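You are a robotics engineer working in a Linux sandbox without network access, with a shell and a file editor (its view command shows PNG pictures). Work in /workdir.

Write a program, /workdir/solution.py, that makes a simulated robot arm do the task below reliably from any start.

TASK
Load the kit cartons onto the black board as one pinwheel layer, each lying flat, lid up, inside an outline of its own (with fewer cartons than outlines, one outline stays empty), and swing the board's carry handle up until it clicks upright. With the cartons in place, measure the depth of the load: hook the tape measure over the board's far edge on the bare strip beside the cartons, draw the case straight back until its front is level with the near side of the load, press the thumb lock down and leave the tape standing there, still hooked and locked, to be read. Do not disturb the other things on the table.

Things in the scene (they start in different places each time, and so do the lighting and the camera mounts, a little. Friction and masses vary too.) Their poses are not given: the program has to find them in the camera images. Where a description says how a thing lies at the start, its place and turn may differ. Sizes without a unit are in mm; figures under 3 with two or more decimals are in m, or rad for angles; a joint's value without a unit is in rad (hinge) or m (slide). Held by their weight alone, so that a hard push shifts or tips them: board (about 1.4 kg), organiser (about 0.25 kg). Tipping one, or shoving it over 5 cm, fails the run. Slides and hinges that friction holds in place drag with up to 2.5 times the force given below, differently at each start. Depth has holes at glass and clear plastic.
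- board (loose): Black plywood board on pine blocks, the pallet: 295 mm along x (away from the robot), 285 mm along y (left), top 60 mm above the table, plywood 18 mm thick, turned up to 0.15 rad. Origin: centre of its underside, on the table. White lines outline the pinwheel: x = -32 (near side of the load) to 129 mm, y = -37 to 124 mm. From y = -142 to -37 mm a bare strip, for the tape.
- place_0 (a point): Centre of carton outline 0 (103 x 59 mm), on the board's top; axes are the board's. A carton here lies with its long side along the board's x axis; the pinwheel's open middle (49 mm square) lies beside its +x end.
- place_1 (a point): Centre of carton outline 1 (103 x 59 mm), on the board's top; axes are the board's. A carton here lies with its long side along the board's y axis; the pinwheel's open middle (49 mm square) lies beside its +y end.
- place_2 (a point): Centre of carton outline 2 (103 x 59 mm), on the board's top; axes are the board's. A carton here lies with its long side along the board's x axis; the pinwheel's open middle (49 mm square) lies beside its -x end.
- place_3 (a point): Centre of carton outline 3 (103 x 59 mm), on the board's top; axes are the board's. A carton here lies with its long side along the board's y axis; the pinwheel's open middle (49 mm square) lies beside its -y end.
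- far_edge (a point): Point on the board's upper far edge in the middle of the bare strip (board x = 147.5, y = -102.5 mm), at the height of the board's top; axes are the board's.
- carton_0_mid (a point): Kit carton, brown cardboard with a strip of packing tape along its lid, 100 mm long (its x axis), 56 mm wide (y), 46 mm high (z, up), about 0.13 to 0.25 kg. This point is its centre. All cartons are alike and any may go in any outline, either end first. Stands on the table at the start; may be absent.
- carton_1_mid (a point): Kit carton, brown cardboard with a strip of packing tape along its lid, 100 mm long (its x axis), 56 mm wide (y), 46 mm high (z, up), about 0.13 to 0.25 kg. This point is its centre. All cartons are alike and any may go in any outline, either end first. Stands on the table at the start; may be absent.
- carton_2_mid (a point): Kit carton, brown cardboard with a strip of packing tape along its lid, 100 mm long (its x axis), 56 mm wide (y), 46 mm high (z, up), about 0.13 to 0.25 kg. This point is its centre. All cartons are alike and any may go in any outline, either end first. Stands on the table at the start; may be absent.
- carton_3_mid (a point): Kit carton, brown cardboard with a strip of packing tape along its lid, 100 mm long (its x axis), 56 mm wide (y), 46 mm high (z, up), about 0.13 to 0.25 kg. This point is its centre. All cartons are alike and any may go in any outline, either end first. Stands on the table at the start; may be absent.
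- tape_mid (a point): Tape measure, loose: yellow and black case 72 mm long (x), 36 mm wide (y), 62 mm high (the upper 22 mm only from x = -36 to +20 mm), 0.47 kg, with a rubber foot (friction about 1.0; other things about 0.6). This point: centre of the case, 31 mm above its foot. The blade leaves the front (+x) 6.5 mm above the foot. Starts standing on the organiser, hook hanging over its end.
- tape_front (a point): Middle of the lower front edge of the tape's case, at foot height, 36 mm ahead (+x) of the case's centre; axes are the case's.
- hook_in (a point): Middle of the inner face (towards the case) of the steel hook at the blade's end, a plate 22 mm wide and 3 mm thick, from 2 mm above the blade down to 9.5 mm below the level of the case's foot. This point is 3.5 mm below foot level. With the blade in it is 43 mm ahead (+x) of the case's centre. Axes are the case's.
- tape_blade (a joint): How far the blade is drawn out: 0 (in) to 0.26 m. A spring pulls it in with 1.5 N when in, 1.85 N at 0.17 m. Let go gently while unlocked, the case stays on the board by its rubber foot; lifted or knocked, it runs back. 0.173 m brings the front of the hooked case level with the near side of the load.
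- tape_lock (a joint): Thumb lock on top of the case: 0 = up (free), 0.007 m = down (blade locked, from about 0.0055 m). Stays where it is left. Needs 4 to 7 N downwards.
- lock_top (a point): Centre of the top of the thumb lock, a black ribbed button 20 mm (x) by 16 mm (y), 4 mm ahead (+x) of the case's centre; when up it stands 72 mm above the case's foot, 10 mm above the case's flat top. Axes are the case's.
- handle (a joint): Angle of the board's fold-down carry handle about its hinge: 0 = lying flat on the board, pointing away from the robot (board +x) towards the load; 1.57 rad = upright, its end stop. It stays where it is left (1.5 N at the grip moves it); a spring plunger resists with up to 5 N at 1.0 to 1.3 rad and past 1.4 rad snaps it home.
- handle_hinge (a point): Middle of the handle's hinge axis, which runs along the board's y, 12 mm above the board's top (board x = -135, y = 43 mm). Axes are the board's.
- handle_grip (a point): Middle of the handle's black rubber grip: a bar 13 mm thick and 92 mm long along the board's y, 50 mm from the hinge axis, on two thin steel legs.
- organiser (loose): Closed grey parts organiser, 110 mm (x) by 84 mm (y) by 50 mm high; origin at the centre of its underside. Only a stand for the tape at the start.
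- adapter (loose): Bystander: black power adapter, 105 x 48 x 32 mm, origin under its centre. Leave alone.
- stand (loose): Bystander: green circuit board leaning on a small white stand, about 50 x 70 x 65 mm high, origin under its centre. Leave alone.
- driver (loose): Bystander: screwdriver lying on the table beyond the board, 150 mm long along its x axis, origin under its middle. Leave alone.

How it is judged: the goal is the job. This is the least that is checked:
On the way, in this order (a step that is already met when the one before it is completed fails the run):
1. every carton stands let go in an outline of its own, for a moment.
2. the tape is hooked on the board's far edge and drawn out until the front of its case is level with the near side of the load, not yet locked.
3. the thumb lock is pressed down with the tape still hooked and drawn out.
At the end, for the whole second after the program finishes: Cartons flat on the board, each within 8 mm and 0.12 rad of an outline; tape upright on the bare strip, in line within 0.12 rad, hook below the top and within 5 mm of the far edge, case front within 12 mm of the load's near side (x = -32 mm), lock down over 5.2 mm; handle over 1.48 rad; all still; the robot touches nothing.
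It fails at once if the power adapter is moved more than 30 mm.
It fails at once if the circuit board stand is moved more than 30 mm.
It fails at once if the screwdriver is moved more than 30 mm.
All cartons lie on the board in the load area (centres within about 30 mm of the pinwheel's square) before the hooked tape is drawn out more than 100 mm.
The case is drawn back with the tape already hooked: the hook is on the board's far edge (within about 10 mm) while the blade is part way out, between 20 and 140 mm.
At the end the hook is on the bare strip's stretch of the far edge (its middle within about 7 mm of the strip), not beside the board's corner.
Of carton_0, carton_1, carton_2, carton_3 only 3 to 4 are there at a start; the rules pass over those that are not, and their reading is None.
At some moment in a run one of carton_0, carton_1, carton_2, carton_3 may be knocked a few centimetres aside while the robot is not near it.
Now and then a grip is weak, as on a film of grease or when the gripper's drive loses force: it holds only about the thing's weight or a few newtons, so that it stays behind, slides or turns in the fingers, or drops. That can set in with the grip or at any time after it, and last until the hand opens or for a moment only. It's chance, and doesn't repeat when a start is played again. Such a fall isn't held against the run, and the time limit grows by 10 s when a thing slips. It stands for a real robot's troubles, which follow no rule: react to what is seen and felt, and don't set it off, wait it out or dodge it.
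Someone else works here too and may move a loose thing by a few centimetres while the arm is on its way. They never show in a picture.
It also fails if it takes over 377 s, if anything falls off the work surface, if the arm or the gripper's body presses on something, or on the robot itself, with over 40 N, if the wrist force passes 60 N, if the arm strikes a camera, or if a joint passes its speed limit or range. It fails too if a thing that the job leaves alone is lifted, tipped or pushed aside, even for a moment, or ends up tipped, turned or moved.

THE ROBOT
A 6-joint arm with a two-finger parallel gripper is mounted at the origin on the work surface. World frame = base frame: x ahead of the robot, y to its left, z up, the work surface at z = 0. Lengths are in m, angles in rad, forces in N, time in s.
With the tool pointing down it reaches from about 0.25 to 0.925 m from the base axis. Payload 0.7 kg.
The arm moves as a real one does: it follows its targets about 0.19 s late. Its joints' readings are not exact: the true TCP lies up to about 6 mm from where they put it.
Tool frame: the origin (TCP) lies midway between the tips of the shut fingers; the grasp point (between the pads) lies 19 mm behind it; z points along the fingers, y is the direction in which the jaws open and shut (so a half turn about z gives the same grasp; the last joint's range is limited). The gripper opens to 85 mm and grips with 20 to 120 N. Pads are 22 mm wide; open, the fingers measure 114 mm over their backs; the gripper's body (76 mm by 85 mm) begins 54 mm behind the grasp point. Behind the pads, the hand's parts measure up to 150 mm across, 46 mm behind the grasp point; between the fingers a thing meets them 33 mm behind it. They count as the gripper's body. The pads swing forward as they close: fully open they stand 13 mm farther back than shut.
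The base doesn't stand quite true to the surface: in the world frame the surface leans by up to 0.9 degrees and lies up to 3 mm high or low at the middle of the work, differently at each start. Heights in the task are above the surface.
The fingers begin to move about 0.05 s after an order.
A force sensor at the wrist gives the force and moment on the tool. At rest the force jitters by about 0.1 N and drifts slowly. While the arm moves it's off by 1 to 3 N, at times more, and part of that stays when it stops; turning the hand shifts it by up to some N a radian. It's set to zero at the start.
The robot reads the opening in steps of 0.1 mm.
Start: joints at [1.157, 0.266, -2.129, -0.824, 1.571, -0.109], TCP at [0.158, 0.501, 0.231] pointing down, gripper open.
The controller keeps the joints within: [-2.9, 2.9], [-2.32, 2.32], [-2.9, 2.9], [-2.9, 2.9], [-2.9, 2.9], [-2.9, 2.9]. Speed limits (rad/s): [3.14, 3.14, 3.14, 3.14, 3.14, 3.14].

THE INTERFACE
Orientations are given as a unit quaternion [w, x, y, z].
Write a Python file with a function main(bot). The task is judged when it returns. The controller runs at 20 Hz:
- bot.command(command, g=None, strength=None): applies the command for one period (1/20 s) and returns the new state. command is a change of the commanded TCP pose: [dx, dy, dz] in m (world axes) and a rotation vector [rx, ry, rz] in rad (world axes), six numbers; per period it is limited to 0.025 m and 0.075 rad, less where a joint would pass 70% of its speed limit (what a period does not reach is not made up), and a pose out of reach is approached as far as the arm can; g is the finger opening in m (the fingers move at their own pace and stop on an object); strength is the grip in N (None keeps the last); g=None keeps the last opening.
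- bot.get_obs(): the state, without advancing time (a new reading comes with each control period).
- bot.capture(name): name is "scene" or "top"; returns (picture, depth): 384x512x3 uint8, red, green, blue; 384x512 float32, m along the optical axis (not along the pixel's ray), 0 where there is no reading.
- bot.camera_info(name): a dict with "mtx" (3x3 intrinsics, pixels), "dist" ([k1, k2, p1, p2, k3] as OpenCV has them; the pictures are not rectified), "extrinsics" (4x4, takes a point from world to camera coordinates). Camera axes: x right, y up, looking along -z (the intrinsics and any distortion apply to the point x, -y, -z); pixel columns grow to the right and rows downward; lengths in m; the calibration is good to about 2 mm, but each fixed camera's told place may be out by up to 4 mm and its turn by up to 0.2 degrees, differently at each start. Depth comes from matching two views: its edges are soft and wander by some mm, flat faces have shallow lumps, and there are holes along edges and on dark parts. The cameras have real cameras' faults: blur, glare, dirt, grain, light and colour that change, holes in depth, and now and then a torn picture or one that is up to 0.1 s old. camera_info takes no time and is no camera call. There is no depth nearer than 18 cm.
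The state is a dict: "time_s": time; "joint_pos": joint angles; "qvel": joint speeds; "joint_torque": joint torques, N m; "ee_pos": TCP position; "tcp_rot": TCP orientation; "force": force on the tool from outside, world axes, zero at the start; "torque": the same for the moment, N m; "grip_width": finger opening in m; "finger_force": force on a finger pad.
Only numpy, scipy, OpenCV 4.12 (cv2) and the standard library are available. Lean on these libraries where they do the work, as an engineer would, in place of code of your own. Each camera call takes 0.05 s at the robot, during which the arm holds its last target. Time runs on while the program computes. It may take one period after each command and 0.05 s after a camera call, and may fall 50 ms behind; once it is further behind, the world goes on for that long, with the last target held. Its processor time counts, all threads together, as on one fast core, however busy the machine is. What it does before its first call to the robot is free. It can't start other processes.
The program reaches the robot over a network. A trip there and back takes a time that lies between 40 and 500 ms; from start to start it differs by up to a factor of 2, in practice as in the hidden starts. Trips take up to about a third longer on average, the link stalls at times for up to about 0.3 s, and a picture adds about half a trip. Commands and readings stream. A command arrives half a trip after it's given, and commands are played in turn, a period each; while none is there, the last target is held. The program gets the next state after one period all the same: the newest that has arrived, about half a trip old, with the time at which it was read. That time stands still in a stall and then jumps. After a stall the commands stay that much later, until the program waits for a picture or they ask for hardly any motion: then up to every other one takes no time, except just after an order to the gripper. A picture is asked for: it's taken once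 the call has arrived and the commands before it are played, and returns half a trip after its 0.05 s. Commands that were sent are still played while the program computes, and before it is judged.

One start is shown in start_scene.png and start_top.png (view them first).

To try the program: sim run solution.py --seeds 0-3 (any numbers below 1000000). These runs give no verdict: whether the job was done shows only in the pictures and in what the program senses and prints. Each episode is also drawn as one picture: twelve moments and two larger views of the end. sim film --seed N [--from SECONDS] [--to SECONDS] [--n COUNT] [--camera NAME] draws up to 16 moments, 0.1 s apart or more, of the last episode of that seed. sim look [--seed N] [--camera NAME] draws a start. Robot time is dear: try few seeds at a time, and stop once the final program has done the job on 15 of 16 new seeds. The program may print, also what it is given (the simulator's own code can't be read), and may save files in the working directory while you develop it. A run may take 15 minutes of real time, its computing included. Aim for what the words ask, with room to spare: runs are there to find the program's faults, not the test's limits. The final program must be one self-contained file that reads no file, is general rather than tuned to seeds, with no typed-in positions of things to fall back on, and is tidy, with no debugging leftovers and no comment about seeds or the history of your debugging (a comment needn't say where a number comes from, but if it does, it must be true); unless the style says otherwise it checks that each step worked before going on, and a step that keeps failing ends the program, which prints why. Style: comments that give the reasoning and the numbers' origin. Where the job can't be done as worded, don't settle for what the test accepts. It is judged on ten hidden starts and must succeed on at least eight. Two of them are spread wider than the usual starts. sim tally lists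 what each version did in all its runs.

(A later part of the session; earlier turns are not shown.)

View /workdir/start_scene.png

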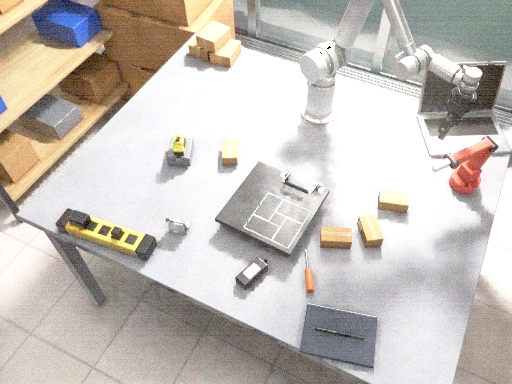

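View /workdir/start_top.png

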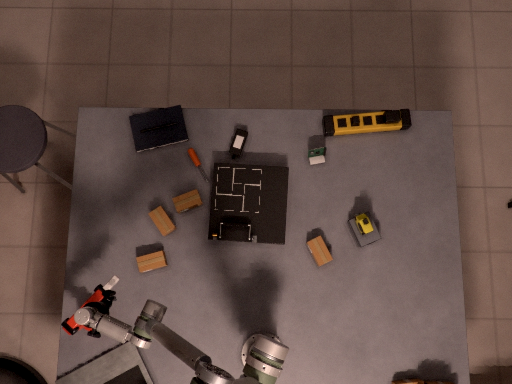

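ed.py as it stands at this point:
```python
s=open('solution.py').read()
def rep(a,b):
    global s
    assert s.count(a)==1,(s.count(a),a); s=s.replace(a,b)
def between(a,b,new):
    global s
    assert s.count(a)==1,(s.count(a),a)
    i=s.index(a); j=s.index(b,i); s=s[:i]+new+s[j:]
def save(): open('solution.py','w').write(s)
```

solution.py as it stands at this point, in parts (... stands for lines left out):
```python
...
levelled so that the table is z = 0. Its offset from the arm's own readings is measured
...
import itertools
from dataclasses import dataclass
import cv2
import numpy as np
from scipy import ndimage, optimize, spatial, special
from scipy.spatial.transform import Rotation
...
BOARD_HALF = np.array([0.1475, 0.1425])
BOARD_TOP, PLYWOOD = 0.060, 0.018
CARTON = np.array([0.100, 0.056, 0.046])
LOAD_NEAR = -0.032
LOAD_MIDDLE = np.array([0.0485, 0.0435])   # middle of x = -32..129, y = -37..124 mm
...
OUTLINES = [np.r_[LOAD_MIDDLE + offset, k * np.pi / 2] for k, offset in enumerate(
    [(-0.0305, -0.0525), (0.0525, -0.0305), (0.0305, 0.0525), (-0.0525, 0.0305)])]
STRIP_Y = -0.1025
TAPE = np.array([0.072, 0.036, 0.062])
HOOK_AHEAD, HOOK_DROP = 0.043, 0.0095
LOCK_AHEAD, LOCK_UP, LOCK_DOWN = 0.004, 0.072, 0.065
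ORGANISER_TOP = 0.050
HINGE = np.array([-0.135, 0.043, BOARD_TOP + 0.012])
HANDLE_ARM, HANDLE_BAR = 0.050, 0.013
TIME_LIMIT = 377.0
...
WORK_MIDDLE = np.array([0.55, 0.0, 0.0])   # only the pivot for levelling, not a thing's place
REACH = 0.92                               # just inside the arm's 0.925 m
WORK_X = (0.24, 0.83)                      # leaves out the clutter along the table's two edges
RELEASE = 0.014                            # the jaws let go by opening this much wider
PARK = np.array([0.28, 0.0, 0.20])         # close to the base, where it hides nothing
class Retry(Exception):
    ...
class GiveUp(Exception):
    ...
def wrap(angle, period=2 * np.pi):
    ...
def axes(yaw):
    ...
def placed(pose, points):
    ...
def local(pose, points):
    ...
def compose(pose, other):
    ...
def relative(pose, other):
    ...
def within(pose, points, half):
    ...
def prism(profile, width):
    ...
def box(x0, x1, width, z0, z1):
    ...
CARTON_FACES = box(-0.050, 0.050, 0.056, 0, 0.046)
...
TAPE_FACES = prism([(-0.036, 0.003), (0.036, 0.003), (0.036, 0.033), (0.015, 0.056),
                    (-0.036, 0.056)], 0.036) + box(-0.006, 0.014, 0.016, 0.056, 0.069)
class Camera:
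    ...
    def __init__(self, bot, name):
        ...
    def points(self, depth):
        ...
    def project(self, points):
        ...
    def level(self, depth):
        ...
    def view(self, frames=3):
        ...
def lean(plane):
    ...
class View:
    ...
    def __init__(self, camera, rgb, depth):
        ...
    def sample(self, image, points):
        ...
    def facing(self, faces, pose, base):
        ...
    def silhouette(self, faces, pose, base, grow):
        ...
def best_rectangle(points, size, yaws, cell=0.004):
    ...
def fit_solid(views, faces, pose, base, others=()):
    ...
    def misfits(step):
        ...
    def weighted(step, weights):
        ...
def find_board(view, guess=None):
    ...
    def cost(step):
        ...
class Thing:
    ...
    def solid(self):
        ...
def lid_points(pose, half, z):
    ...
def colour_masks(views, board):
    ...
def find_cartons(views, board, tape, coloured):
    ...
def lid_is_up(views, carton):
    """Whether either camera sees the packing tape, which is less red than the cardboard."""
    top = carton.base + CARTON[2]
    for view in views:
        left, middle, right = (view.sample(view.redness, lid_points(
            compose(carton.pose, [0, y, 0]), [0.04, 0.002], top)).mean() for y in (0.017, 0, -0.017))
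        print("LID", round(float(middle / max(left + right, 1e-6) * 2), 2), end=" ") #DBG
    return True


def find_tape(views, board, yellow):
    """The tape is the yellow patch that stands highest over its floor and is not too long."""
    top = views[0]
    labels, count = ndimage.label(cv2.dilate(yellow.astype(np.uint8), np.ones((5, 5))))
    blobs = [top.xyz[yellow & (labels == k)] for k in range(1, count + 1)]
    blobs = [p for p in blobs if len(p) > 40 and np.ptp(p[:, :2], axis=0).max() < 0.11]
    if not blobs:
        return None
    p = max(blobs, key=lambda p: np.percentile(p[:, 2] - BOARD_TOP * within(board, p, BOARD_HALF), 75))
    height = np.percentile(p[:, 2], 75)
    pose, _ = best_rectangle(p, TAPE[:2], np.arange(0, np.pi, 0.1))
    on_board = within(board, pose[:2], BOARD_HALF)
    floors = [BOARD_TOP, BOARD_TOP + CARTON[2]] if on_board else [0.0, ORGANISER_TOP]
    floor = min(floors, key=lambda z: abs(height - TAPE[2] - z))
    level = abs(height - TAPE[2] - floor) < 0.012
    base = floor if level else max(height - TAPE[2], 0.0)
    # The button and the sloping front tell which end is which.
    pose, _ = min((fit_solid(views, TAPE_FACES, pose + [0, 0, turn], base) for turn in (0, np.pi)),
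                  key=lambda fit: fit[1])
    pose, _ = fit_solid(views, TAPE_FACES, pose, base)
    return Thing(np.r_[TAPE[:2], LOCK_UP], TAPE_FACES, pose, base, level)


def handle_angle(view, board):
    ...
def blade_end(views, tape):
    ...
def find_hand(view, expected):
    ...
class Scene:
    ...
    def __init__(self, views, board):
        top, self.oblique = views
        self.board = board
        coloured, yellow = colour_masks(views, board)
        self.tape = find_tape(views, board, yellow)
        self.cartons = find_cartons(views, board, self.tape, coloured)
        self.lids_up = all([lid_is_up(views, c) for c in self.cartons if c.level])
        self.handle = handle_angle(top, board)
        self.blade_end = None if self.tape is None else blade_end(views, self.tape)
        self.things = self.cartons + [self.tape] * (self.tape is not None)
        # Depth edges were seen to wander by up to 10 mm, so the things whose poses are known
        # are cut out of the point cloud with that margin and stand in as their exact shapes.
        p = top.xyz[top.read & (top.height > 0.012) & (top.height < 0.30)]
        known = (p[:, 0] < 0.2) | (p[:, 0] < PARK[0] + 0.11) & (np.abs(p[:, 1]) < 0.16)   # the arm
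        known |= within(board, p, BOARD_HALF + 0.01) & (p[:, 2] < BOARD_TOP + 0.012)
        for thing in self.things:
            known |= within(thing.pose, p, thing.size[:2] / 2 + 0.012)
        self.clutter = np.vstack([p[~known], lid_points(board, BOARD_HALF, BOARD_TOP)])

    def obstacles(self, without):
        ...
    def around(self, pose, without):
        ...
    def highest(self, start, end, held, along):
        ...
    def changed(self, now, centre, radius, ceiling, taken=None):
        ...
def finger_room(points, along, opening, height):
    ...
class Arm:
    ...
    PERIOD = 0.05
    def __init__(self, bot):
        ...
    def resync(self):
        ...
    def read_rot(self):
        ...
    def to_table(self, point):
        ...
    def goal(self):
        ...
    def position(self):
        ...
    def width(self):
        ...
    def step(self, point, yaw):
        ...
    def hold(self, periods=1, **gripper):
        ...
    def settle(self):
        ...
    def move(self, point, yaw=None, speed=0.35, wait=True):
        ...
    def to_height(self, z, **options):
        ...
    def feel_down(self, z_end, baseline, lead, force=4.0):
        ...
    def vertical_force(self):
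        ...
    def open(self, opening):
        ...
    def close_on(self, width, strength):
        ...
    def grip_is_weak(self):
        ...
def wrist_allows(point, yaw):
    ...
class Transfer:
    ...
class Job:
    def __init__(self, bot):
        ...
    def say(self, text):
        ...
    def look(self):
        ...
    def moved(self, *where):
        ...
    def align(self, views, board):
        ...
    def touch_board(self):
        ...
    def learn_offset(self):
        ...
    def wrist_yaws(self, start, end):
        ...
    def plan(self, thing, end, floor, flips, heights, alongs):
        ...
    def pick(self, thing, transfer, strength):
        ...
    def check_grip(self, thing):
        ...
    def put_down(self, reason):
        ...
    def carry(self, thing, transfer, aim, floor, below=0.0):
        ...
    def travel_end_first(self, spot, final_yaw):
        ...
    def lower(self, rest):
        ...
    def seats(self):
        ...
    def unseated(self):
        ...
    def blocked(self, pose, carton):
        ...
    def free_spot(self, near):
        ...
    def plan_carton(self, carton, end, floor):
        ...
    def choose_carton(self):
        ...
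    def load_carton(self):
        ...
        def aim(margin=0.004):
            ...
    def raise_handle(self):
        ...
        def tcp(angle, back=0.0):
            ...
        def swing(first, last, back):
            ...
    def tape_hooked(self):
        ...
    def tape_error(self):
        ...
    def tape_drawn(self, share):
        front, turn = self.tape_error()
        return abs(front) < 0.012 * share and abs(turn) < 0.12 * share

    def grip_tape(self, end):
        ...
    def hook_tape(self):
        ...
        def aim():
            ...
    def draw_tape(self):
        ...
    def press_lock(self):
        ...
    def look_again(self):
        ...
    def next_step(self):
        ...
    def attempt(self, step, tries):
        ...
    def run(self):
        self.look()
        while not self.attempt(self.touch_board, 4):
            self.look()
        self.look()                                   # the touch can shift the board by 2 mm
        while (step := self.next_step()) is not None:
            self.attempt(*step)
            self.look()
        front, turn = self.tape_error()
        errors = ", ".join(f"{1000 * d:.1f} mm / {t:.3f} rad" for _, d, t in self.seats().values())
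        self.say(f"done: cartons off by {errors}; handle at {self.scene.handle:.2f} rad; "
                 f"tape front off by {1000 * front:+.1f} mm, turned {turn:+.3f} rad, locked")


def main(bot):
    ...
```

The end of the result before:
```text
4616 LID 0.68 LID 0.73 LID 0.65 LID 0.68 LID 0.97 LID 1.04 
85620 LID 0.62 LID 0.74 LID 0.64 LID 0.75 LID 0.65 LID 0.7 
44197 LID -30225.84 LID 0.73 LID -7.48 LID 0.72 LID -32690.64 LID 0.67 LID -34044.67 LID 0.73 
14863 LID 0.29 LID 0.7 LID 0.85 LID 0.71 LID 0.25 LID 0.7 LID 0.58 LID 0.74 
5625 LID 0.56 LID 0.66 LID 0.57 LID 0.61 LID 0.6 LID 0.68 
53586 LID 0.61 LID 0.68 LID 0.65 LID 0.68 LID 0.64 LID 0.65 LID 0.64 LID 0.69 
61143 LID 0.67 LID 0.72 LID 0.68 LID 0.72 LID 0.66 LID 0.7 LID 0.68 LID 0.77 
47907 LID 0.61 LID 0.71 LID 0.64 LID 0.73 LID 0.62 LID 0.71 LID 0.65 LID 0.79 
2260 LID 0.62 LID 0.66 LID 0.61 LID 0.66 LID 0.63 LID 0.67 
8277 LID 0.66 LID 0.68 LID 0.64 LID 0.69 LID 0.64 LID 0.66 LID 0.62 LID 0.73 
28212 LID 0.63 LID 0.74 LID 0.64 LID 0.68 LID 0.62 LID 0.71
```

```bash
cd /workdir; cat > e10.py <<'E'
from ed import *
between('        print("LID"','def find_tape(','''        if middle < 0.87 * (left + right) / 2:     # sample pictures: 0.6 to 0.8, and 1.0 lid down
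            return True
    return False


''')
rep("all([lid_is_up(views, c) for c in self.cartons if c.level])","all(lid_is_up(views, carton) for carton in self.cartons)")
rep("        front, turn = self.tape_error()\n        errors","        if not self.scene.lids_up:\n            raise GiveUp(\"all is in place, but a carton has turned over and lies lid down\")\n        front, turn = self.tape_error()\n        errors")
save()
E
python3 e10.py; sed -n 1,50p solution.py; echo ......; sed -n 325,640p solution.py
```

```bash
cd /workdir; sed -n '730,$p' solution.py; awk 'length>102{print FILENAME": "FNR": "length}' solution.py
```

```text
"""Load the cartons as a pinwheel, raise the handle, and measure the load with the tape.

The program is one loop: park the arm, look, and do the first thing that is still
undone. So the look after each action is its check, and a slip, a knock or a moved
thing needs no code path of its own: it is seen as work that is left.

Everything is planned in the "table frame": the world frame as the top camera sees it,
levelled so that the table is z = 0. Its offset from the arm's own readings is measured
in the run: in height by touching the board, sideways from where the cartons land.
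A pose is an array (x, y, yaw). Units are m, rad, N and s.
"""
import itertools
from dataclasses import dataclass

import cv2
import numpy as np
from scipy import ndimage, optimize, spatial, special
from scipy.spatial.transform import Rotation

# ---------------------------------------------------------------- sizes from the task
BOARD_HALF = np.array([0.1475, 0.1425])
BOARD_TOP, PLYWOOD = 0.060, 0.018
CARTON = np.array([0.100, 0.056, 0.046])
LOAD_NEAR = -0.032
LOAD_MIDDLE = np.array([0.0485, 0.0435])   # middle of x = -32..129, y = -37..124 mm
# The 161 mm square less half a carton puts the centres 30.5 and 52.5 mm from the middle.
# Each outline's x axis points to the end that lies beside the open middle.
OUTLINES = [np.r_[LOAD_MIDDLE + offset, k * np.pi / 2] for k, offset in enumerate(
    [(-0.0305, -0.0525), (0.0525, -0.0305), (0.0305, 0.0525), (-0.0525, 0.0305)])]
STRIP_Y = -0.1025
TAPE = np.array([0.072, 0.036, 0.062])
HOOK_AHEAD, HOOK_DROP = 0.043, 0.0095
LOCK_AHEAD, LOCK_UP, LOCK_DOWN = 0.004, 0.072, 0.065
ORGANISER_TOP = 0.050
HINGE = np.array([-0.135, 0.043, BOARD_TOP + 0.012])
HANDLE_ARM, HANDLE_BAR = 0.050, 0.013
TIME_LIMIT = 377.0

# ---------------------------------------------------------------- the workplace
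WORK_MIDDLE = np.array([0.55, 0.0, 0.0])   # only the pivot for levelling, not a thing's place
REACH = 0.92                               # just inside the arm's 0.925 m
WORK_X = (0.24, 0.83)                      # leaves out the clutter along the table's two edges
RELEASE = 0.014                            # the jaws let go by opening this much wider
PARK = np.array([0.28, 0.0, 0.20])         # close to the base, where it hides nothing


class Retry(Exception):
    """This attempt has failed; look again and carry on from what is seen."""


......
        pose = guess + step * [0.003, 0.003, 0.02]
        rise = (view.sample(tone, placed(pose, edge + outward))
                - view.sample(tone, placed(pose, edge - outward)))
        return -np.tanh(rise / 0.4).mean() - 2 * bare * view.sample(tone, placed(pose, lines)).mean()

    fit = optimize.minimize(cost, np.zeros(3), method="Nelder-Mead", options={
        "initial_simplex": np.vstack([np.zeros(3), np.eye(3)]), "xatol": 0.02, "fatol": 1e-4})
    return guess + fit.x * [0.003, 0.003, 0.02]


@dataclass(eq=False)
class Thing:
    size: np.ndarray
    faces: list
    pose: np.ndarray
    base: float            # height of its underside
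    level: bool            # stands flat, the right way up, on a known surface

    @property
    def solid(self):
        return self.faces, self.pose, self.base


def lid_points(pose, half, z):
    """A level rectangle as points about 4 mm apart."""
    x, y = (np.linspace(-h, h, int(h / 0.002) + 1) for h in half[:2])
    return placed(pose, np.stack(np.meshgrid(x, y, z), -1).reshape(-1, 3))


def colour_masks(views, board):
    """The top view's pixels on cartons or the tape, and those of them that are yellow.

    Either camera can be overexposed or veiled by glare. That only ever takes colour away, so
    each point gets the stronger colour of the two views, and the limits follow what is left.
    """
    top, oblique = views
    floor = BOARD_TOP * within(board, top.xyz, BOARD_HALF)
    # 25 mm above the floor leaves out the blade, the screwdriver and the handle's brass plunger.
    raised = top.work & (top.height > floor + 0.025) & (top.height < 0.185)
    points = top.xyz[raised]
    seen = np.abs(oblique.sample(oblique.height, points) - points[:, 2]) < 0.012
    tint, yellowness = top.tint.copy(), top.yellowness.copy()
    tint[raised] = np.maximum(tint[raised], seen * oblique.sample(oblique.tint, points))
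    yellowness[raised] = np.maximum(yellowness[raised],
                                    seen * oblique.sample(oblique.yellowness, points))
    coloured = raised & (tint > np.clip(0.4 * np.percentile(tint[raised], 70), 0.02, 0.08))
    if not coloured.any():
        return coloured, coloured
    return coloured, coloured & (yellowness > min(1.5 * np.median(yellowness[coloured]), 0.15))


def find_cartons(views, board, tape, coloured):
    top, oblique = views
    lids = coloured & (top.height > 0.032)
    if tape is not None:
        lids &= ~top.silhouette(*tape.solid, 2)
    half = CARTON[:2] / 2
    lid = BOARD_TOP + CARTON[2]
    poses = []
    # In the closed pinwheel the lids merge into one patch that could be split in many ways,
    # so the outlines are tried first.
    on_board = lids & (np.abs(top.height - lid) < 0.02)
    for outline in OUTLINES:
        pose = compose(board, outline)
        if top.sample(on_board.astype(float), lid_points(pose, half - 0.004, lid)).mean() > 0.85:
            poses.append(pose)
    labels, count = ndimage.label(cv2.dilate(lids.astype(np.uint8), np.ones((5, 5))))
    for label in np.flatnonzero(np.bincount(labels[lids], minlength=count + 1) > 100):
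        p = top.xyz[lids & (labels == label)]
        while True:
            for pose in poses:
                p = p[~within(pose, p, half + 0.002)]
            if len(p) < 100:                       # a whole lid has about 400 pixels
                break
            pose, filled = best_rectangle(p, CARTON[:2], np.arange(0, np.pi, 0.07))
            if filled < 0.5:
                break
            poses.append(pose)

    cartons = []
    for pose in poses:
        # Any lean or a wrong side up raises the middle of the lid. One camera's depth has lumps
        # of up to 6 mm, so the other is asked too, unless something hides the lid from it.
        middle = lids & within(pose, top.xyz, half - 0.014)
        height = np.median(top.height[middle]) if middle.any() else 0.0
        second = np.median(oblique.sample(oblique.height, lid_points(pose, half - 0.014, height)))
        if abs(second - height) < 0.012:
            height = (height + second) / 2
        floor = BOARD_TOP if within(board, pose[:2], BOARD_HALF) else 0.0
        level = abs(height - floor - CARTON[2]) < 0.0055
        base = floor if level else max(height - CARTON[2], 0.0)
        cartons.append(Thing(CARTON, CARTON_FACES, pose, base, level))
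    for carton in cartons * 2:                     # twice, as the neighbours' masks improve
        if carton.level:
            others = [t.solid for t in cartons + [tape] if t not in (carton, None)]
            carton.pose, _ = fit_solid(views, *carton.solid, others)
    return cartons


def lid_is_up(views, carton):
    """Whether either camera sees the packing tape, which is less red than the cardboard."""
    top = carton.base + CARTON[2]
    for view in views:
        left, middle, right = (view.sample(view.redness, lid_points(
            compose(carton.pose, [0, y, 0]), [0.04, 0.002], top)).mean() for y in (0.017, 0, -0.017))
        if middle < 0.87 * (left + right) / 2:     # sample pictures: 0.6 to 0.8, and 1.0 lid down
            return True
    return False


def find_tape(views, board, yellow):
    """The tape is the yellow patch that stands highest over its floor and is not too long."""
    top = views[0]
    labels, count = ndimage.label(cv2.dilate(yellow.astype(np.uint8), np.ones((5, 5))))
    blobs = [top.xyz[yellow & (labels == k)] for k in range(1, count + 1)]
    blobs = [p for p in blobs if len(p) > 40 and np.ptp(p[:, :2], axis=0).max() < 0.11]
    if not blobs:
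        return None
    p = max(blobs, key=lambda p: np.percentile(p[:, 2] - BOARD_TOP * within(board, p, BOARD_HALF), 75))
    height = np.percentile(p[:, 2], 75)
    pose, _ = best_rectangle(p, TAPE[:2], np.arange(0, np.pi, 0.1))
    on_board = within(board, pose[:2], BOARD_HALF)
    floors = [BOARD_TOP, BOARD_TOP + CARTON[2]] if on_board else [0.0, ORGANISER_TOP]
    floor = min(floors, key=lambda z: abs(height - TAPE[2] - z))
    level = abs(height - TAPE[2] - floor) < 0.012
    base = floor if level else max(height - TAPE[2], 0.0)
    # The button and the sloping front tell which end is which.
    pose, _ = min((fit_solid(views, TAPE_FACES, pose + [0, 0, turn], base) for turn in (0, np.pi)),
                  key=lambda fit: fit[1])
    pose, _ = fit_solid(views, TAPE_FACES, pose, base)
    return Thing(np.r_[TAPE[:2], LOCK_UP], TAPE_FACES, pose, base, level)


def handle_angle(view, board):
    """The angle of the grip about the hinge, from the highest points over the grip's path."""
    p = local(board, view.xyz[view.read & view.work]) - HINGE
    p = p[(np.abs(p[:, 1]) < 0.035) & (np.hypot(p[:, 0], p[:, 2]) < HANDLE_ARM + 0.018)]
    if len(p) < 50:
        return 0.0
    crest = np.median(p[np.argsort(p[:, 2])[-30:]], axis=0)     # the grip covers about 60 pixels
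    return np.arctan2(max(crest[2] - HANDLE_BAR / 2, 0), crest[0])


def blade_end(views, tape):
    """Where the yellow blade ends (table frame), or None if it is not out."""
    case = lid_points(tape.pose, [0.03, 0.012], tape.base + 0.056)
    level, view = max(((np.median(v.sample(v.warm, case)), v) for v in views), key=lambda o: o[0])
    ahead = np.arange(0.042, 0.30, 0.002)
    across = np.arange(-0.024, 0.0241, 0.002)
    grid = np.stack(np.meshgrid(ahead, across, tape.base + 0.0065, indexing="ij"), -1)[:, :, 0]
    warm = ndimage.uniform_filter1d(view.sample(view.warm, placed(tape.pose, grid)), 5, axis=1)
    lit = warm.max(1) > 0.2 * level               # low, as the cartons may shade the blade
    # The case may hide or shade the first 20 mm, and the printed scale leaves short gaps.
    lit = ndimage.binary_closing(np.r_[np.ones(20, bool), lit[10:]], np.ones(7))[10:]
    length = np.argmin(lit)
    if length <= 12:
        return None
    profile = warm[max(length - 20, 10):length].mean(0)
    sideways = np.average(across, weights=np.maximum(profile - profile.max() / 2, 0) + 1e-9)
    return placed(tape.pose, [ahead[length], sideways])


def find_hand(view, expected):
    """The middle of the open hand, whose black knuckles stand out either side along y.

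    `expected` is where the arm puts the point between them. None if they are not seen.
    """
    along, across = np.arange(-0.045, 0.0451, 0.001), np.arange(-0.105, 0.1051, 0.001)
    grid = np.stack(np.meshgrid(along, across, 0.0, indexing="ij"), -1)[:, :, 0] + expected
    tone = view.sample(view.bright, grid)
    tips = []
    for side in (-1, 1):
        outer = side * across > 0.035
        table = np.median(tone[:, side * across > 0.095])
        dark = (tone < (table + np.percentile(tone[:, outer], 3)) / 2) & outer
        if not 100 < dark.sum() < 2500:
            return None
        points = grid[dark][:, :2]
        reach = np.percentile(side * points[:, 1], 97)
        tips.append([np.median(points[side * points[:, 1] > reach - 0.02, 0]), side * reach])
    span = np.subtract(*tips[::-1])
    return np.mean(tips, axis=0) if np.allclose(span, [0, 0.147], atol=0.012) else None


class Scene:
    """All that one look, with the arm parked, tells."""

    def __init__(self, views, board):
        top, self.oblique = views
        self.board = board
        coloured, yellow = colour_masks(views, board)
        self.tape = find_tape(views, board, yellow)
        self.cartons = find_cartons(views, board, self.tape, coloured)
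        self.lids_up = all(lid_is_up(views, carton) for carton in self.cartons)
        self.handle = handle_angle(top, board)
        self.blade_end = None if self.tape is None else blade_end(views, self.tape)
        self.things = self.cartons + [self.tape] * (self.tape is not None)
        # Depth edges were seen to wander by up to 10 mm, so the things whose poses are known
        # are cut out of the point cloud with that margin and stand in as their exact shapes.
        p = top.xyz[top.read & (top.height > 0.012) & (top.height < 0.30)]
        known = (p[:, 0] < 0.2) | (p[:, 0] < PARK[0] + 0.11) & (np.abs(p[:, 1]) < 0.16)   # the arm
        known |= within(board, p, BOARD_HALF + 0.01) & (p[:, 2] < BOARD_TOP + 0.012)
        for thing in self.things:
            known |= within(thing.pose, p, thing.size[:2] / 2 + 0.012)
        self.clutter = np.vstack([p[~known], lid_points(board, BOARD_HALF, BOARD_TOP)])

    def obstacles(self, without):
        return np.vstack([self.clutter] + [lid_points(t.pose, t.size / 2, t.base + t.size[2])
                                           for t in self.things if t is not without])

    def around(self, pose, without):
        """Obstacle points within the hand's reach of a pose, in that pose's frame."""
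        p = local(pose, self.obstacles(without))
        return p[np.hypot(p[:, 0], p[:, 1]) < 0.12]

    def highest(self, start, end, held, along):
        """The top of the highest thing that the held one may pass over from start to end."""
        p = self.obstacles(held)
        way = end[:2] - start[:2]
        share = np.clip((p[:, :2] - start[:2]) @ way / (way @ way + 1e-9), 0, 1)
        sweep = np.hypot(held.size[0] / 2 + abs(along), held.size[1] / 2) + 0.018   # it may turn
        near = np.linalg.norm(p[:, :2] - start[:2] - share[:, None] * way, axis=1) < sweep
        return max(np.sort(np.r_[np.zeros(5), p[near, 2]])[-5], held.base)   # 4 strays are noise

    def changed(self, now, centre, radius, ceiling, taken=None):
        """Whether the oblique camera sees other heights near `centre` than it did at the look.

        Whatever is above `ceiling` is taken for the hand and its load, and the place
        of the thing `taken` is passed over.
        """
        before = self.oblique
        near = np.zeros_like(now.read)
        for view in (before, now):
            near |= np.linalg.norm(view.xyz[..., :2] - centre[:2], axis=-1) < radius
        hand = cv2.dilate((np.maximum(now.height, before.height) > ceiling).astype(np.uint8),
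                          np.ones((11, 11))) > 0
        if taken is not None:
            hand |= before.silhouette(*taken.solid, 4)
        differs = near & ~hand & now.read & before.read & (
            np.abs(now.height - before.height) > 0.018)
        # The opening removes the thin fringes that wandering depth edges leave.
        return ndimage.binary_opening(differs, np.ones((3, 3))).sum() > 20


def finger_room(points, along, opening, height):
    """The least sideways gap between the hand and `points`, which are in the held thing's frame.

    The hand grips `along` from the thing's centre with its TCP at `height`. Each row of
    `parts` is half width, inner and outer distance from the axis, and lower end over the TCP.
    """
    parts = [(0.013, opening / 2, opening / 2 + 0.015, 0.004),      # pads
             (0.020, opening / 2, opening / 2 + 0.024, 0.048),      # links behind the pads
             (0.020, 0.0, 0.075, 0.060)]                            # knuckles, 150 mm across
    u, v = np.abs(points[:, 0] - along), np.abs(points[:, 1])
    gaps = np.full(len(points), 1.0)
    for half, inner, outer, lowest in parts:
        gap = np.maximum(u - half, np.maximum(inner - v, v - outer))
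        gaps = np.where(points[:, 2] > height + lowest - 0.003, np.minimum(gaps, gap), gaps)
    return np.sort(np.r_[gaps, 1, 1, 1])[2]                          # two stray points are noise


# ================================================================ the arm
class Arm:
    """Motion in the table frame. The hand points down; yaw is that of the pads' long way."""

    PERIOD = 0.05

    def __init__(self, bot):
        self.bot = bot
        self.obs = bot.get_obs()
        self.lean = Rotation.identity()
        self.offset = np.zeros(3)
        self.strength = 0.0
        self.resync()

    def resync(self):
        """Commands are increments, so take the target from the readings while free and at rest."""
        self.target = np.array(self.obs["ee_pos"], float)
        self.rot = self.read_rot()
        x_axis = self.rot.apply([1, 0, 0])
        self.yaw = np.arctan2(x_axis[1], x_axis[0])

    def read_rot(self):
        return Rotation.from_quat(np.roll(self.obs["tcp_rot"], -1))

    def to_table(self, point):
        return self.lean.inv().apply(point - self.offset - WORK_MIDDLE) + WORK_MIDDLE

    @property
    def goal(self):
        return self.to_table(self.target)

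    @property
    def position(self):
        return self.to_table(self.obs["ee_pos"])

    @property
    def width(self):
        return self.obs["grip_width"]

    def step(self, point, yaw):
        target = self.lean.apply(point - WORK_MIDDLE) + WORK_MIDDLE + self.offset
        rot = self.lean * Rotation.from_euler("xz", [np.pi, yaw])
        self.obs = self.bot.command(np.r_[target - self.target, (rot * self.rot.inv()).as_rotvec()])
        self.target, self.rot, self.yaw = target, rot, yaw

    def hold(self, periods=1, **gripper):
        for _ in range(periods):
            self.obs = self.bot.command(np.zeros(6), **gripper)

    def settle(self):
        """Wait until the arm is at rest on its target. Returns what is left of the distance.

        Sideways the wrist gives about 1 mm per newton, so a load can hold it off its target;
        then the wait ends once it has been still for a second, which is longer than any lag.
        """
```

```text
    @property
    def grip_is_weak(self):
        return self.obs["finger_force"] < 0.35 * self.strength


def wrist_allows(point, yaw):
    """The last joint stands at about bearing - yaw - 0.15, and its limit is 2.9."""
    return abs(np.arctan2(point[1], point[0]) - yaw - 0.15) < 2.7


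# ================================================================ the job
@dataclass
class Transfer:
    """How a thing is moved. `start` and `end` are its poses, with yaws the wrist can take."""
    start: np.ndarray
    end: np.ndarray
    along: float           # grip point, from the thing's centre along the x axis of those poses
    opening: float
    height: float          # of the TCP over the thing's underside
    room: float = 0.0      # least gap to anything beside the fingers


class Job:
    def __init__(self, bot):
        self.arm = Arm(bot)
        self.cameras = [Camera(bot, "top"), Camera(bot, "scene")]
        self.scene = None
        self.offset_cov = np.eye(2) * 0.006 ** 2    # the stated camera and TCP errors together
        self.landing = None                         # the last transfer, until it has been seen
        self.carton_count = 0
        self.share = 0.5                            # of the cartons' 8 mm and 0.12 rad tolerance
        self.locked = False
        self.attempts = {}
        self.broken_off = 0

    def say(self, text):
        print(f"{self.arm.obs['time_s']:6.1f} s  {text}")

    # ---------------------------------------------------------------- looking
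    def look(self):
        arm = self.arm
        # 0.17 m clears the highest things: the upright handle and the tape on its stand.
        if arm.goal[2] < 0.17:
            arm.to_height(0.175, wait=False)
        first = self.scene is None
        arm.move(PARK, 0.0 if first else np.clip(arm.yaw, -1.2, 1.2), wait=first)
        views = [camera.view() for camera in self.cameras]
        arm.hold(2)
        arm.settle()
        arm.resync()
        board = find_board(views[0])
        if first:
            self.align(views, board)
        self.scene = Scene(views, board)
        self.learn_offset()

    def moved(self, *where):
        """A last glance before going down: has anything there been moved since the look?"""
        # A second picture keeps a torn one from raising an alarm.
        return all(self.scene.changed(self.cameras[1].view(1), *where) for _ in range(2))

    # ---------------------------------------------------------------- hand-eye calibration
    def align(self, views, board):
        """First guess at the arm's frame, good enough for the open jaws to straddle a carton."""
        arm = self.arm
        shift = board[:2] - find_board(views[1], find_board(views[1]))[:2]
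        self.cameras[1].pos[:2] += shift             # the oblique camera now agrees with the top one
        views[1].xyz[..., :2] += shift
        # The two cameras' errors are independent, so their mean is nearer the truth.
        plane = np.mean([camera.plane for camera in self.cameras], axis=0)
        arm.lean = lean(plane)
        arm.offset = np.r_[-shift / 2, plane[2] / 2]   # halved: the table is within 3 mm of z = 0
        knuckles = arm.position + [0, 0, 0.065]      # 19 + 46 mm behind the TCP
        seen = find_hand(views[0], knuckles)
        if seen is not None:
            arm.offset[:2] += knuckles[:2] - seen
            self.offset_cov = np.eye(2) * 0.004 ** 2
        self.say(f"hand {'not ' if seen is None else ''}sighted; "
                 f"hand-eye offset {np.round(1000 * arm.offset, 1)} mm")

    def touch_board(self):
        """Measure the height offset on the bare strip, where the lock will be pressed."""
        arm = self.arm
        spot = placed(self.scene.board, [LOAD_NEAR - TAPE[0] / 2, STRIP_Y + 0.01])
        arm.hold(g=0.0, strength=40)
        arm.move(np.r_[spot, 0.15], self.scene.board[2])
        if self.moved(self.scene.board, 0.22, 0.11):
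            raise Retry("something at the board was moved")
        baseline = arm.vertical_force()
        arm.to_height(BOARD_TOP + 0.014, wait=False)   # over the stated height errors together
        z = arm.feel_down(BOARD_TOP - 0.015, baseline, lead=0.002)
        if z is None:
            raise Retry("the fingers did not meet the board")
        arm.offset[2] += z - BOARD_TOP
        self.say(f"touched the board {1000 * (z - BOARD_TOP):+.1f} mm from where it was seen")

    def learn_offset(self):
        """Kalman update of the sideways offset from where the last carton landed.

        If the offset is wrong by d, the hand is at -d at both ends. The jaws centre the carton,
        but along its length it keeps the error of the pick, turned with the hand. So it lands
        at (u_end u_start' - I) d, with u its long axis.
        """
        transfer, self.landing = self.landing, None
        level = [c.pose for c in self.scene.cartons if c.level]
        if transfer is None or not level:
            return
        error = min((pose[:2] - transfer.end[:2] for pose in level), key=np.linalg.norm)
        frame = axes(transfer.end[2])
        model = np.outer(frame[:, 0], axes(transfer.start[2])[:, 0]) - np.eye(2)
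        noise = frame @ np.diag([0.002 ** 2, 0.0007 ** 2]) @ frame.T
        inverse = np.linalg.inv(model @ self.offset_cov @ model.T + noise)
        if error @ inverse @ error < 16:             # beyond 4 sigma it has slipped or been knocked
            gain = self.offset_cov @ model.T @ inverse
            self.arm.offset[:2] += gain @ error
            self.offset_cov = (np.eye(2) - gain @ model) @ self.offset_cov
        self.offset_cov += np.eye(2) * 0.0005 ** 2   # the offset varies a little from place to place
        self.say(f"carton landed {np.round(1000 * error, 1)} mm from its aim; "
                 f"hand-eye offset now {np.round(1000 * self.arm.offset, 1)} mm")

    # ---------------------------------------------------------------- picking and placing
    def wrist_yaws(self, start, end):
        """Both poses, given the hand's yaws with least wrist travel (a half turn of both is the
        same grip). None if the turn is near a half turn and the wrist's range does not cover it."""
        options = []
        for k, lap in itertools.product(range(-2, 3), (-1, 0, 1)):
            first = wrap(start[2]) + k * np.pi
            last = first + wrap(end[2] - start[2]) + lap * 2 * np.pi
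            if wrist_allows(start, first) and wrist_allows(end, last):
                options.append((abs(first - self.arm.yaw) + 2 * abs(last - first), first, last))
        if not options:
            return None
        _, first, last = min(options)
        return np.r_[start[:2], first], np.r_[end[:2], last]

    def plan(self, thing, end, floor, flips, heights, alongs):
        """The grip with most room for the fingers at both ends of a transfer, or None."""
        uncalibrated = np.trace(self.offset_cov) > 0.005 ** 2
        enough = 0.014 if uncalibrated else 0.009
        width = thing.size[1]
        options = []
        for flip in flips:
            poses = self.wrist_yaws(thing.pose + [0, 0, flip], end)
            if poses is None:
                continue
            at_start, at_end = (self.scene.around(pose, thing) for pose in poses)
            turn = abs(wrap(poses[1][2] - poses[0][2]))
            # Only a turn of a right angle or more shows the hand-eye offset along the carton.
            turn_cost = -0.002 * turn if uncalibrated and thing.base == 0 else 0.0004 * turn
            for along, height in itertools.product(alongs, heights):
                end_room = finger_room(at_end, along, width + RELEASE, floor + height)
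                for spare in (0.010, 0.015, 0.021, 0.029):     # 56 + 29 mm is fully open
                    room = min(spare / 2, end_room,
                               finger_room(at_start, along, width + spare, thing.base + height))
                    # Room comes first, up to `enough`; then a central, deep and wide grip.
                    score = (min(room, enough) - turn_cost
                             - 0.06 * abs(along) - 0.15 * height + 0.01 * spare)
                    options.append((score, Transfer(*poses, along, width + spare, height, room)))
        return max(options, key=lambda option: option[0], default=(0, None))[1]

    def pick(self, thing, transfer, strength):
        arm = self.arm
        spot = placed(transfer.start, [transfer.along, 0])
        top = thing.base + thing.size[2]
        hover = max(top + 0.06, 0.16)                # high enough for the camera to see under it
        arm.hold(g=transfer.opening)
        arm.move(np.r_[spot, hover], transfer.start[2])
        if self.moved(thing.pose, 0.11, hover - 0.02):
            raise Retry("something was moved while the arm was on its way")
        baseline = arm.vertical_force()
        # The open fingertips stand 5 to 13 mm above the TCP, so they start above the top. Once
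        # they are past it, and there is room beside the thing, there is nothing left to meet.
        grip = thing.base + transfer.height
        plain = thing.level and transfer.room > 0.005
        arm.to_height(top + (0.002 if plain else 0.025), wait=False)
        if arm.feel_down(max(top - 0.022, grip) if plain else grip, baseline, 0.005) is not None:
            raise Retry("a finger came down on something")
        arm.to_height(grip)
        if not arm.close_on(thing.size[1], strength):
            found = arm.width
            arm.open(transfer.opening)
            raise Retry(f"the fingers closed to {1000 * found:.0f} mm, not on the thing's width")

    def check_grip(self, thing):
        if self.arm.width < thing.size[1] - 0.006:
            self.put_down("it slipped in the fingers")

    def put_down(self, reason):
        """Break off a transfer. What is still between the fingers is set down, not dropped."""
        arm = self.arm
        if arm.width > 0.003:
            arm.feel_down(0.012, arm.vertical_force(), lead=0.006, force=3)
            arm.open(CARTON[1] + RELEASE)
        raise Retry(reason)

    def carry(self, thing, transfer, aim, floor, below=0.0):
        """Take the held thing to over aim(), which is asked again if the board has been moved.

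        It travels only 20 mm above what it passes, so that a fall is short. `below` is how far
        a part of it hangs under its underside.
        """
        arm = self.arm
        for second_look in (False, True):
            end = aim()
            transfer.end = np.r_[end[:2], transfer.end[2] + wrap(end[2] - transfer.end[2], np.pi)]
            spot = placed(transfer.end, [transfer.along, 0])
            passed = self.scene.highest(arm.goal, spot, thing, transfer.along)
            underside = max(passed, floor) + 0.02 + below
            z = underside + transfer.height
            if arm.goal[2] < z:
                arm.to_height(z, speed=0.2)
            self.check_grip(thing)
            if arm.grip_is_weak and not second_look:
                self.put_down("the grip has lost its force")
            if thing.faces is CARTON_FACES and not within(self.scene.board, arm.goal, BOARD_HALF):
                self.travel_end_first(spot, transfer.end[2])
            arm.move(np.r_[spot, arm.goal[2]], transfer.end[2], speed=0.3, wait=False)
            arm.to_height(z)
            self.check_grip(thing)
            if second_look or not self.moved(transfer.end, 0.20, underside - 0.01, thing):
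                return
            self.check_grip(thing)
            self.say("something near the goal was moved; looking again")
            self.look()

    def travel_end_first(self, spot, final_yaw):
        """Cross the table and the board's edge with the carton's long side along the way.

        Dropped while it moves sideways, a carton rolls over, or ends up along the board where no
        finger fits. Dropped end first, it mostly lands lid up and with its sides free.
        """
        arm = self.arm
        way = spot - arm.goal[:2]
        heading = arm.yaw + wrap(np.arctan2(way[1], way[0]) - arm.yaw, np.pi)
        # Within 0.25 rad is good enough, and saves some turning.
        yaws = [np.clip(arm.yaw, h - 0.25, h + 0.25) for h in heading + np.pi * np.arange(-1, 2)]
        yaws = [y for y in yaws if wrist_allows(arm.goal, y) and wrist_allows(spot, y)]
        if yaws:
            yaw = min(yaws, key=lambda y: abs(y - arm.yaw) + abs(final_yaw - y))
            arm.move(arm.goal, yaw, wait=False)
            arm.move(np.r_[spot, arm.goal[2]], speed=0.3, wait=False)

    def lower(self, rest):
        """Lower the held thing to just over TCP height `rest`, where it should stand.

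        Returns the force reading with it hanging free, or None if it came to stand higher.
        """
        arm = self.arm
        baseline = arm.vertical_force()
        z = arm.feel_down(rest + 0.005, baseline, lead=0.007)
        if z is None:
            return baseline
        self.say(f"touched down {1000 * (z - rest):.0f} mm early")
        if z > rest + 0.012:
            # It may have turned in the fingers: with the lightest grip, pressing rights it.
            arm.hold(6, strength=20)
            arm.feel_down(rest, baseline, lead=0.004, force=12)
            return None
        arm.to_height(z + 0.004)
        return baseline

    # ---------------------------------------------------------------- cartons
    def seats(self):
        """For each carton near an outline: outline index -> (carton, distance, turn)."""
        seats = {}
        for k, outline in enumerate(OUTLINES):
            for carton in self.scene.cartons:
                error = relative(compose(self.scene.board, outline), carton.pose)
                distance, turn = np.hypot(*error[:2]), abs(wrap(error[2], np.pi))
                if carton.level and distance < 0.022 and turn < 0.5:
                    seats[k] = (carton, distance, turn)
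        return seats

    def unseated(self):
        """The cartons that are not yet well in an outline."""
        good = [carton for carton, distance, turn in self.seats().values()
                if distance < 0.008 * self.share and turn < 0.12 * self.share]
        return [c for c in self.scene.cartons if c not in good]

    def blocked(self, pose, carton):
        """Whether another carton lies where this one would be put."""
        corners = 1000 * CARTON[:2] / 2 * np.array([(1, 1), (-1, 1), (-1, -1), (1, -1)])
        shapes = [np.float32(placed(p * [1000, 1000, 1], corners))
                  for p in [pose] + [c.pose for c in self.scene.cartons if c is not carton]]
        return any(cv2.intersectConvexConvex(shapes[0], s)[0] > 40 for s in shapes[1:])   # mm2

    def free_spot(self, near):
        """The closest place on the table with room for a carton and the open hand."""
        spots = np.stack(np.meshgrid(np.arange(0.36, 0.7, 0.02), np.arange(-0.5, 0.5, 0.02)),
                         -1).reshape(-1, 2)
        room = spatial.cKDTree(self.scene.obstacles(None)[:, :2]).query(spots)[0]
        score = np.minimum(room, 0.1) - 0.05 * np.linalg.norm(spots - near[:2], axis=1)
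        return spots[np.where(np.abs(spots[:, 1]) > 0.2, score, -1).argmax()]

    def plan_carton(self, carton, end, floor):
        """The inner finger of the fourth carton fits only in the pinwheel's open middle, 30 mm
        off the carton's centre. A carton may go in either end first."""
        return self.plan(carton, end, floor, flips=(0, np.pi), heights=(0.012, 0.020),
                         alongs=(0, 0.012, -0.012, 0.026, -0.026, 0.031, -0.031))

    def choose_carton(self):
        """The next carton, its outline (None to set it aside on the table) and the transfer."""
        board, seats, todo = self.scene.board, self.seats(), self.unseated()
        options = []
        for carton in todo:
            own = [k for k, seat in seats.items() if seat[0] is carton]
            # In this order each carton but the fourth has its inner side free for a finger, and
            # the two outlines along the board's edges, where a knock can topple it, come last.
            ends = {k: compose(board, OUTLINES[k]) for k in own or (0, 3, 2, 1)
                    if own or k not in seats}
            free = [k for k in ends if not self.blocked(ends[k], carton)]
            if free:
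                options.append((carton, free[0], self.plan_carton(carton, ends[free[0]], BOARD_TOP)))
        options = [o for o in options if o[2].room > 0]
        if not options:                                # hemmed in: take one out of the way
            options = [(c, None, self.plan_carton(c, np.r_[self.free_spot(c.pose), c.pose[2]], 0))
                       for c in todo]
            options = [o for o in options if o[2].room > -0.002]
        if not options:
            raise Retry("a carton lies where the fingers have no room to grip it")
        # What lies on the board is in the way of the others, and a leaning one may be on top.
        return max(options, key=lambda o: (o[0].base > 0.02, not o[0].level, o[2].room))

    def load_carton(self):
        arm = self.arm
        carton, k, transfer = self.choose_carton()
        self.say(f"carton at {np.round(carton.pose, 3)} to outline {k}, gripped "
                 f"{1000 * transfer.along:.0f} mm off centre, {1000 * transfer.room:.0f} mm of room")
        floor = 0.0 if k is None else BOARD_TOP
        aside = transfer.end

        def aim(margin=0.004):
            """It comes down a little outward of its place, clear of both neighbours."""
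            if k is None:
                return aside
            outward = np.sign(OUTLINES[k][:2] - LOAD_MIDDLE)
            return compose(self.scene.board, OUTLINES[k] + np.r_[margin * outward, 0])

        self.pick(carton, transfer, 50)
        rest = floor + transfer.height
        shift = relative(transfer.start, transfer.end)
        if carton.level and k is not None and np.hypot(*shift[:2]) < 0.012 and abs(shift[2]) < 0.3:
            arm.to_height(rest + 0.005)                # a small correction needs no carrying
            baseline = arm.vertical_force()
        else:
            self.carry(carton, transfer, aim, floor)
            baseline = self.lower(rest)
        if baseline is not None:
            transfer.end[:2] = aim(0)[:2]
            arm.move(np.r_[placed(transfer.end, [transfer.along, 0]), arm.goal[2]],
                     transfer.end[2], speed=0.03)
            arm.feel_down(rest - 0.008, baseline, lead=0.0022, force=3)
            self.check_grip(carton)
            if carton.level and k is not None:
                self.landing = transfer
        arm.open(CARTON[1] + RELEASE)

    # ---------------------------------------------------------------- handle
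    def raise_handle(self):
        """Pinch the grip to lift it off the board, then push it home with the far finger.

        It cannot be pushed from flat, where a push points at the hinge. Letting go of the
        pinch before the plunger (1.0 rad) leaves it free to turn on the pad and to snap home.
        """
        arm, board = self.arm, self.scene.board

        def tcp(angle, back=0.0):
            """The bar lies 9 mm up the pads, which keeps the tips 3 mm off the board."""
            return placed(board, HINGE + [HANDLE_ARM * np.cos(angle) - back, 0,
                                          HANDLE_ARM * np.sin(angle) - 0.009])

        def swing(first, last, back):
            for angle in np.linspace(first, last, int(abs(last - first) / 0.025) + 2):   # 25 mm/s
                arm.step(tcp(angle, back), arm.yaw)
            arm.settle()

        start = self.scene.handle
        cage = 0.034
        slack = (cage - HANDLE_BAR) / 2
        arm.hold(g=cage)
        arm.move(np.r_[tcp(start)[:2], 0.17], board[2] + np.copysign(np.pi / 2, arm.yaw))
        if self.moved(board, 0.22, 0.15):
            raise Retry("something at the board was moved")
        baseline = arm.vertical_force()
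        arm.to_height(tcp(start)[2] + 0.022, wait=False)
        touched = arm.feel_down(tcp(start)[2], baseline, lead=0.004)
        if touched is not None and touched > tcp(start)[2] + 0.004:
            raise Retry("a finger came down on the handle")
        if start < 0.85:
            held = arm.close_on(HANDLE_BAR, 20)
            if held:
                # The bar has to turn between the pads. At 20 N that takes a pull of 9 N, enough
                # to start lifting the board's near side, so the pinch is eased a little.
                arm.hold(4, g=arm.width + 0.0003)
                swing(start, 0.85, 0)
                held = abs(arm.width - HANDLE_BAR) < 0.005
            arm.open(cage)
            if not held:
                raise Retry("the handle slipped out of the fingers")
            start = 0.85
        arm.move(tcp(start, slack), speed=0.03)
        swing(start, 1.53, slack)                    # 6 mm past the snap, 2 mm short of the stop
        arm.move(tcp(np.pi / 2), speed=0.05)

    # ---------------------------------------------------------------- tape
    def tape_hooked(self):
        """Whether the tape stands in line on the strip with its hook over the far edge."""
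        scene = self.scene
        x, y, yaw = relative(scene.board, scene.tape.pose)
        if not (scene.tape.level and scene.tape.base == BOARD_TOP
                and abs(y - STRIP_Y) < 0.025 and abs(yaw) < 0.3):
            return False
        if x + HOOK_AHEAD > BOARD_HALF[0] - 0.028:     # too little blade out to be seen
            return x + HOOK_AHEAD > BOARD_HALF[0] - 0.001
        if scene.blade_end is None:
            return False
        end = local(scene.board, scene.blade_end)
        return abs(end[0] - BOARD_HALF[0]) < 0.012 and abs(end[1] - STRIP_Y) < 0.03

    def tape_error(self):
        """The case's front from the load's near side, and its turn from the board's x axis."""
        scene = self.scene
        case = relative(scene.board, scene.tape.pose)
        line = case[2]
        if scene.blade_end is not None:               # the long blade shows the turn best
            dx, dy = local(scene.board, scene.blade_end) - case[:2]
            line = np.arctan2(dy, dx)
        return case[0] + TAPE[0] / 2 - LOAD_NEAR, line

    def tape_drawn(self, share):
        front, turn = self.tape_error()
        return abs(front) < 0.012 * share and abs(turn) < 0.12 * share

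    def grip_tape(self, end):
        """Grip the case. With the TCP 28 mm up, the lock stays 8 mm under the hand's palm."""
        tape = self.scene.tape
        transfer = self.plan(tape, end, BOARD_TOP, flips=(0,), heights=(0.028, 0.036),
                             alongs=(0, 0.012, -0.012, 0.022, -0.022))
        if transfer is None or transfer.room < -0.002:
            raise Retry("the tape stands where the hand cannot take it")
        self.pick(tape, transfer, 80)
        return transfer

    def hook_tape(self):
        """Stand the tape on the strip with its hook 10 mm beyond the far edge, and let go.

        Letting go levels it on the board. That matters: drawn out with the nose only 0.04 rad
        up, the hook would rise off the edge.
        """
        tape = self.scene.tape
        if not tape.level:
            raise Retry("the tape is not standing on its foot")

        def aim():
            return compose(self.scene.board, [BOARD_HALF[0] + 0.010 - HOOK_AHEAD, STRIP_Y, 0])

        self.say(f"tape at {np.round(tape.pose, 3)} to the far edge")
        self.locked = False
        transfer = self.grip_tape(aim())
        self.carry(tape, transfer, aim, BOARD_TOP, below=HOOK_DROP)
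        rest = BOARD_TOP + transfer.height
        baseline = self.lower(rest)
        if baseline is not None:                       # its weight is 4.6 N
            self.arm.feel_down(rest - 0.008, baseline, lead=0.0025, force=4.5)
        self.arm.open(TAPE[1] + RELEASE)

    def draw_tape(self):
        """Draw the case back 3 mm above the board: its foot cannot drag the board along, and
        the hook still reaches 6.5 mm down the edge."""
        arm = self.arm
        transfer = self.grip_tape(compose(self.scene.board, [LOAD_NEAR - TAPE[0] / 2, STRIP_Y, 0]))
        rest = BOARD_TOP + transfer.height
        arm.to_height(rest + 0.003)
        arm.move(np.r_[placed(transfer.end, [transfer.along, 0]), rest + 0.003], transfer.end[2],
                 speed=0.07)
        self.check_grip(self.scene.tape)
        arm.feel_down(rest - 0.003, arm.vertical_force(), lead=0.002, force=4.5)
        arm.open(TAPE[1] + RELEASE)

    def press_lock(self):
        """Press with the shut fingertips; the button's travel and final height are the check."""
        arm, scene = self.arm, self.scene
        button = placed(scene.tape.pose, [LOCK_AHEAD, 0])
        arm.hold(g=0.0, strength=60)
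        arm.move(np.r_[button, 0.19], scene.board[2])
        if self.moved(button, 0.15, 0.17):
            raise Retry("something near the tape was moved")
        baseline = arm.vertical_force()
        arm.to_height(BOARD_TOP + LOCK_UP + 0.007, wait=False)
        # 20 N is more than the 7 N that the lock needs, times 2.5 for its friction.
        z = arm.feel_down(BOARD_TOP + TAPE[2] - 0.003, baseline, lead=0.0027, force=20)
        if z is None:
            raise Retry("the fingers met nothing where the lock should be")
        # Down it stands at 65 mm, locking from 66.5; the case beside it would be met at 62.
        self.say(f"lock pressed to {1000 * (z - BOARD_TOP):.1f} mm over the board")
        self.locked = abs(z - BOARD_TOP - LOCK_DOWN) < 0.0015

    # ---------------------------------------------------------------- the loop
    def look_again(self):
        raise Retry(f"{len(self.scene.cartons)} of {self.carton_count} cartons are seen, and the "
                    f"tape is {'not ' if self.scene.tape is None else ''}seen")

    def next_step(self):
        """The first thing still to do and the number of tries it gets, or None when done."""
        scene = self.scene
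        self.carton_count = min(max(self.carton_count, len(scene.cartons), 3), 4)
        # Once the layer is complete, or after many tries, only a clear error is worth a regrip.
        if self.attempts.get("load_carton", 0) >= 8 or (scene.cartons and not self.unseated()):
            self.share = 0.75
        if scene.tape is not None and scene.tape.base > BOARD_TOP + 0.02:   # dropped on the load
            return self.hook_tape, 5
        if self.unseated():
            return self.load_carton, 14
        if len(scene.cartons) < self.carton_count or scene.tape is None:
            return self.look_again, 4
        if scene.handle < 1.4:                        # past 1.4 rad it has snapped home
            return self.raise_handle, 4
        if not self.tape_hooked():
            return self.hook_tape, 5
        # Aim for half the tolerance, but do not disturb a locked tape for less than most of it.
        if not self.tape_drawn(0.85 if self.locked else 0.5):
            return self.draw_tape, 5
        if not self.locked:
            return self.press_lock, 4
        return None

    def attempt(self, step, tries):
        """Run one step. False if it broke off."""
        name = step.__name__
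        self.attempts[name] = self.attempts.get(name, 0) + 1
        if self.attempts[name] > tries:
            raise GiveUp(f"{name} has not worked in {tries} tries")
        if self.arm.obs["time_s"] > TIME_LIMIT - 15:
            raise GiveUp(f"no time is left for {name}")
        try:
            step()
        except Retry as reason:
            self.say(f"{name} broke off: {reason}")
            self.broken_off += 1
            if self.broken_off > 5:
                raise GiveUp(f"six attempts in a row broke off, the last because {reason}")
            return False
        self.broken_off = 0
        return True

    def run(self):
        self.look()
        while not self.attempt(self.touch_board, 4):
            self.look()
        self.look()                                   # the touch can shift the board by 2 mm
        while (step := self.next_step()) is not None:
            self.attempt(*step)
            self.look()
        if not self.scene.lids_up:
            raise GiveUp("all is in place, but a carton has turned over and lies lid down")
        front, turn = self.tape_error()
        errors = ", ".join(f"{1000 * d:.1f} mm / {t:.3f} rad" for _, d, t in self.seats().values())
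        self.say(f"done: cartons off by {errors}; handle at {self.scene.handle:.2f} rad; "
                 f"tape front off by {1000 * front:+.1f} mm, turned {turn:+.3f} rad, locked")


def main(bot):
    job = Job(bot)
    try:
        job.run()
    except (GiveUp, Retry) as reason:
        job.say(f"stopped: {reason}")
solution.py: 443: 103
```

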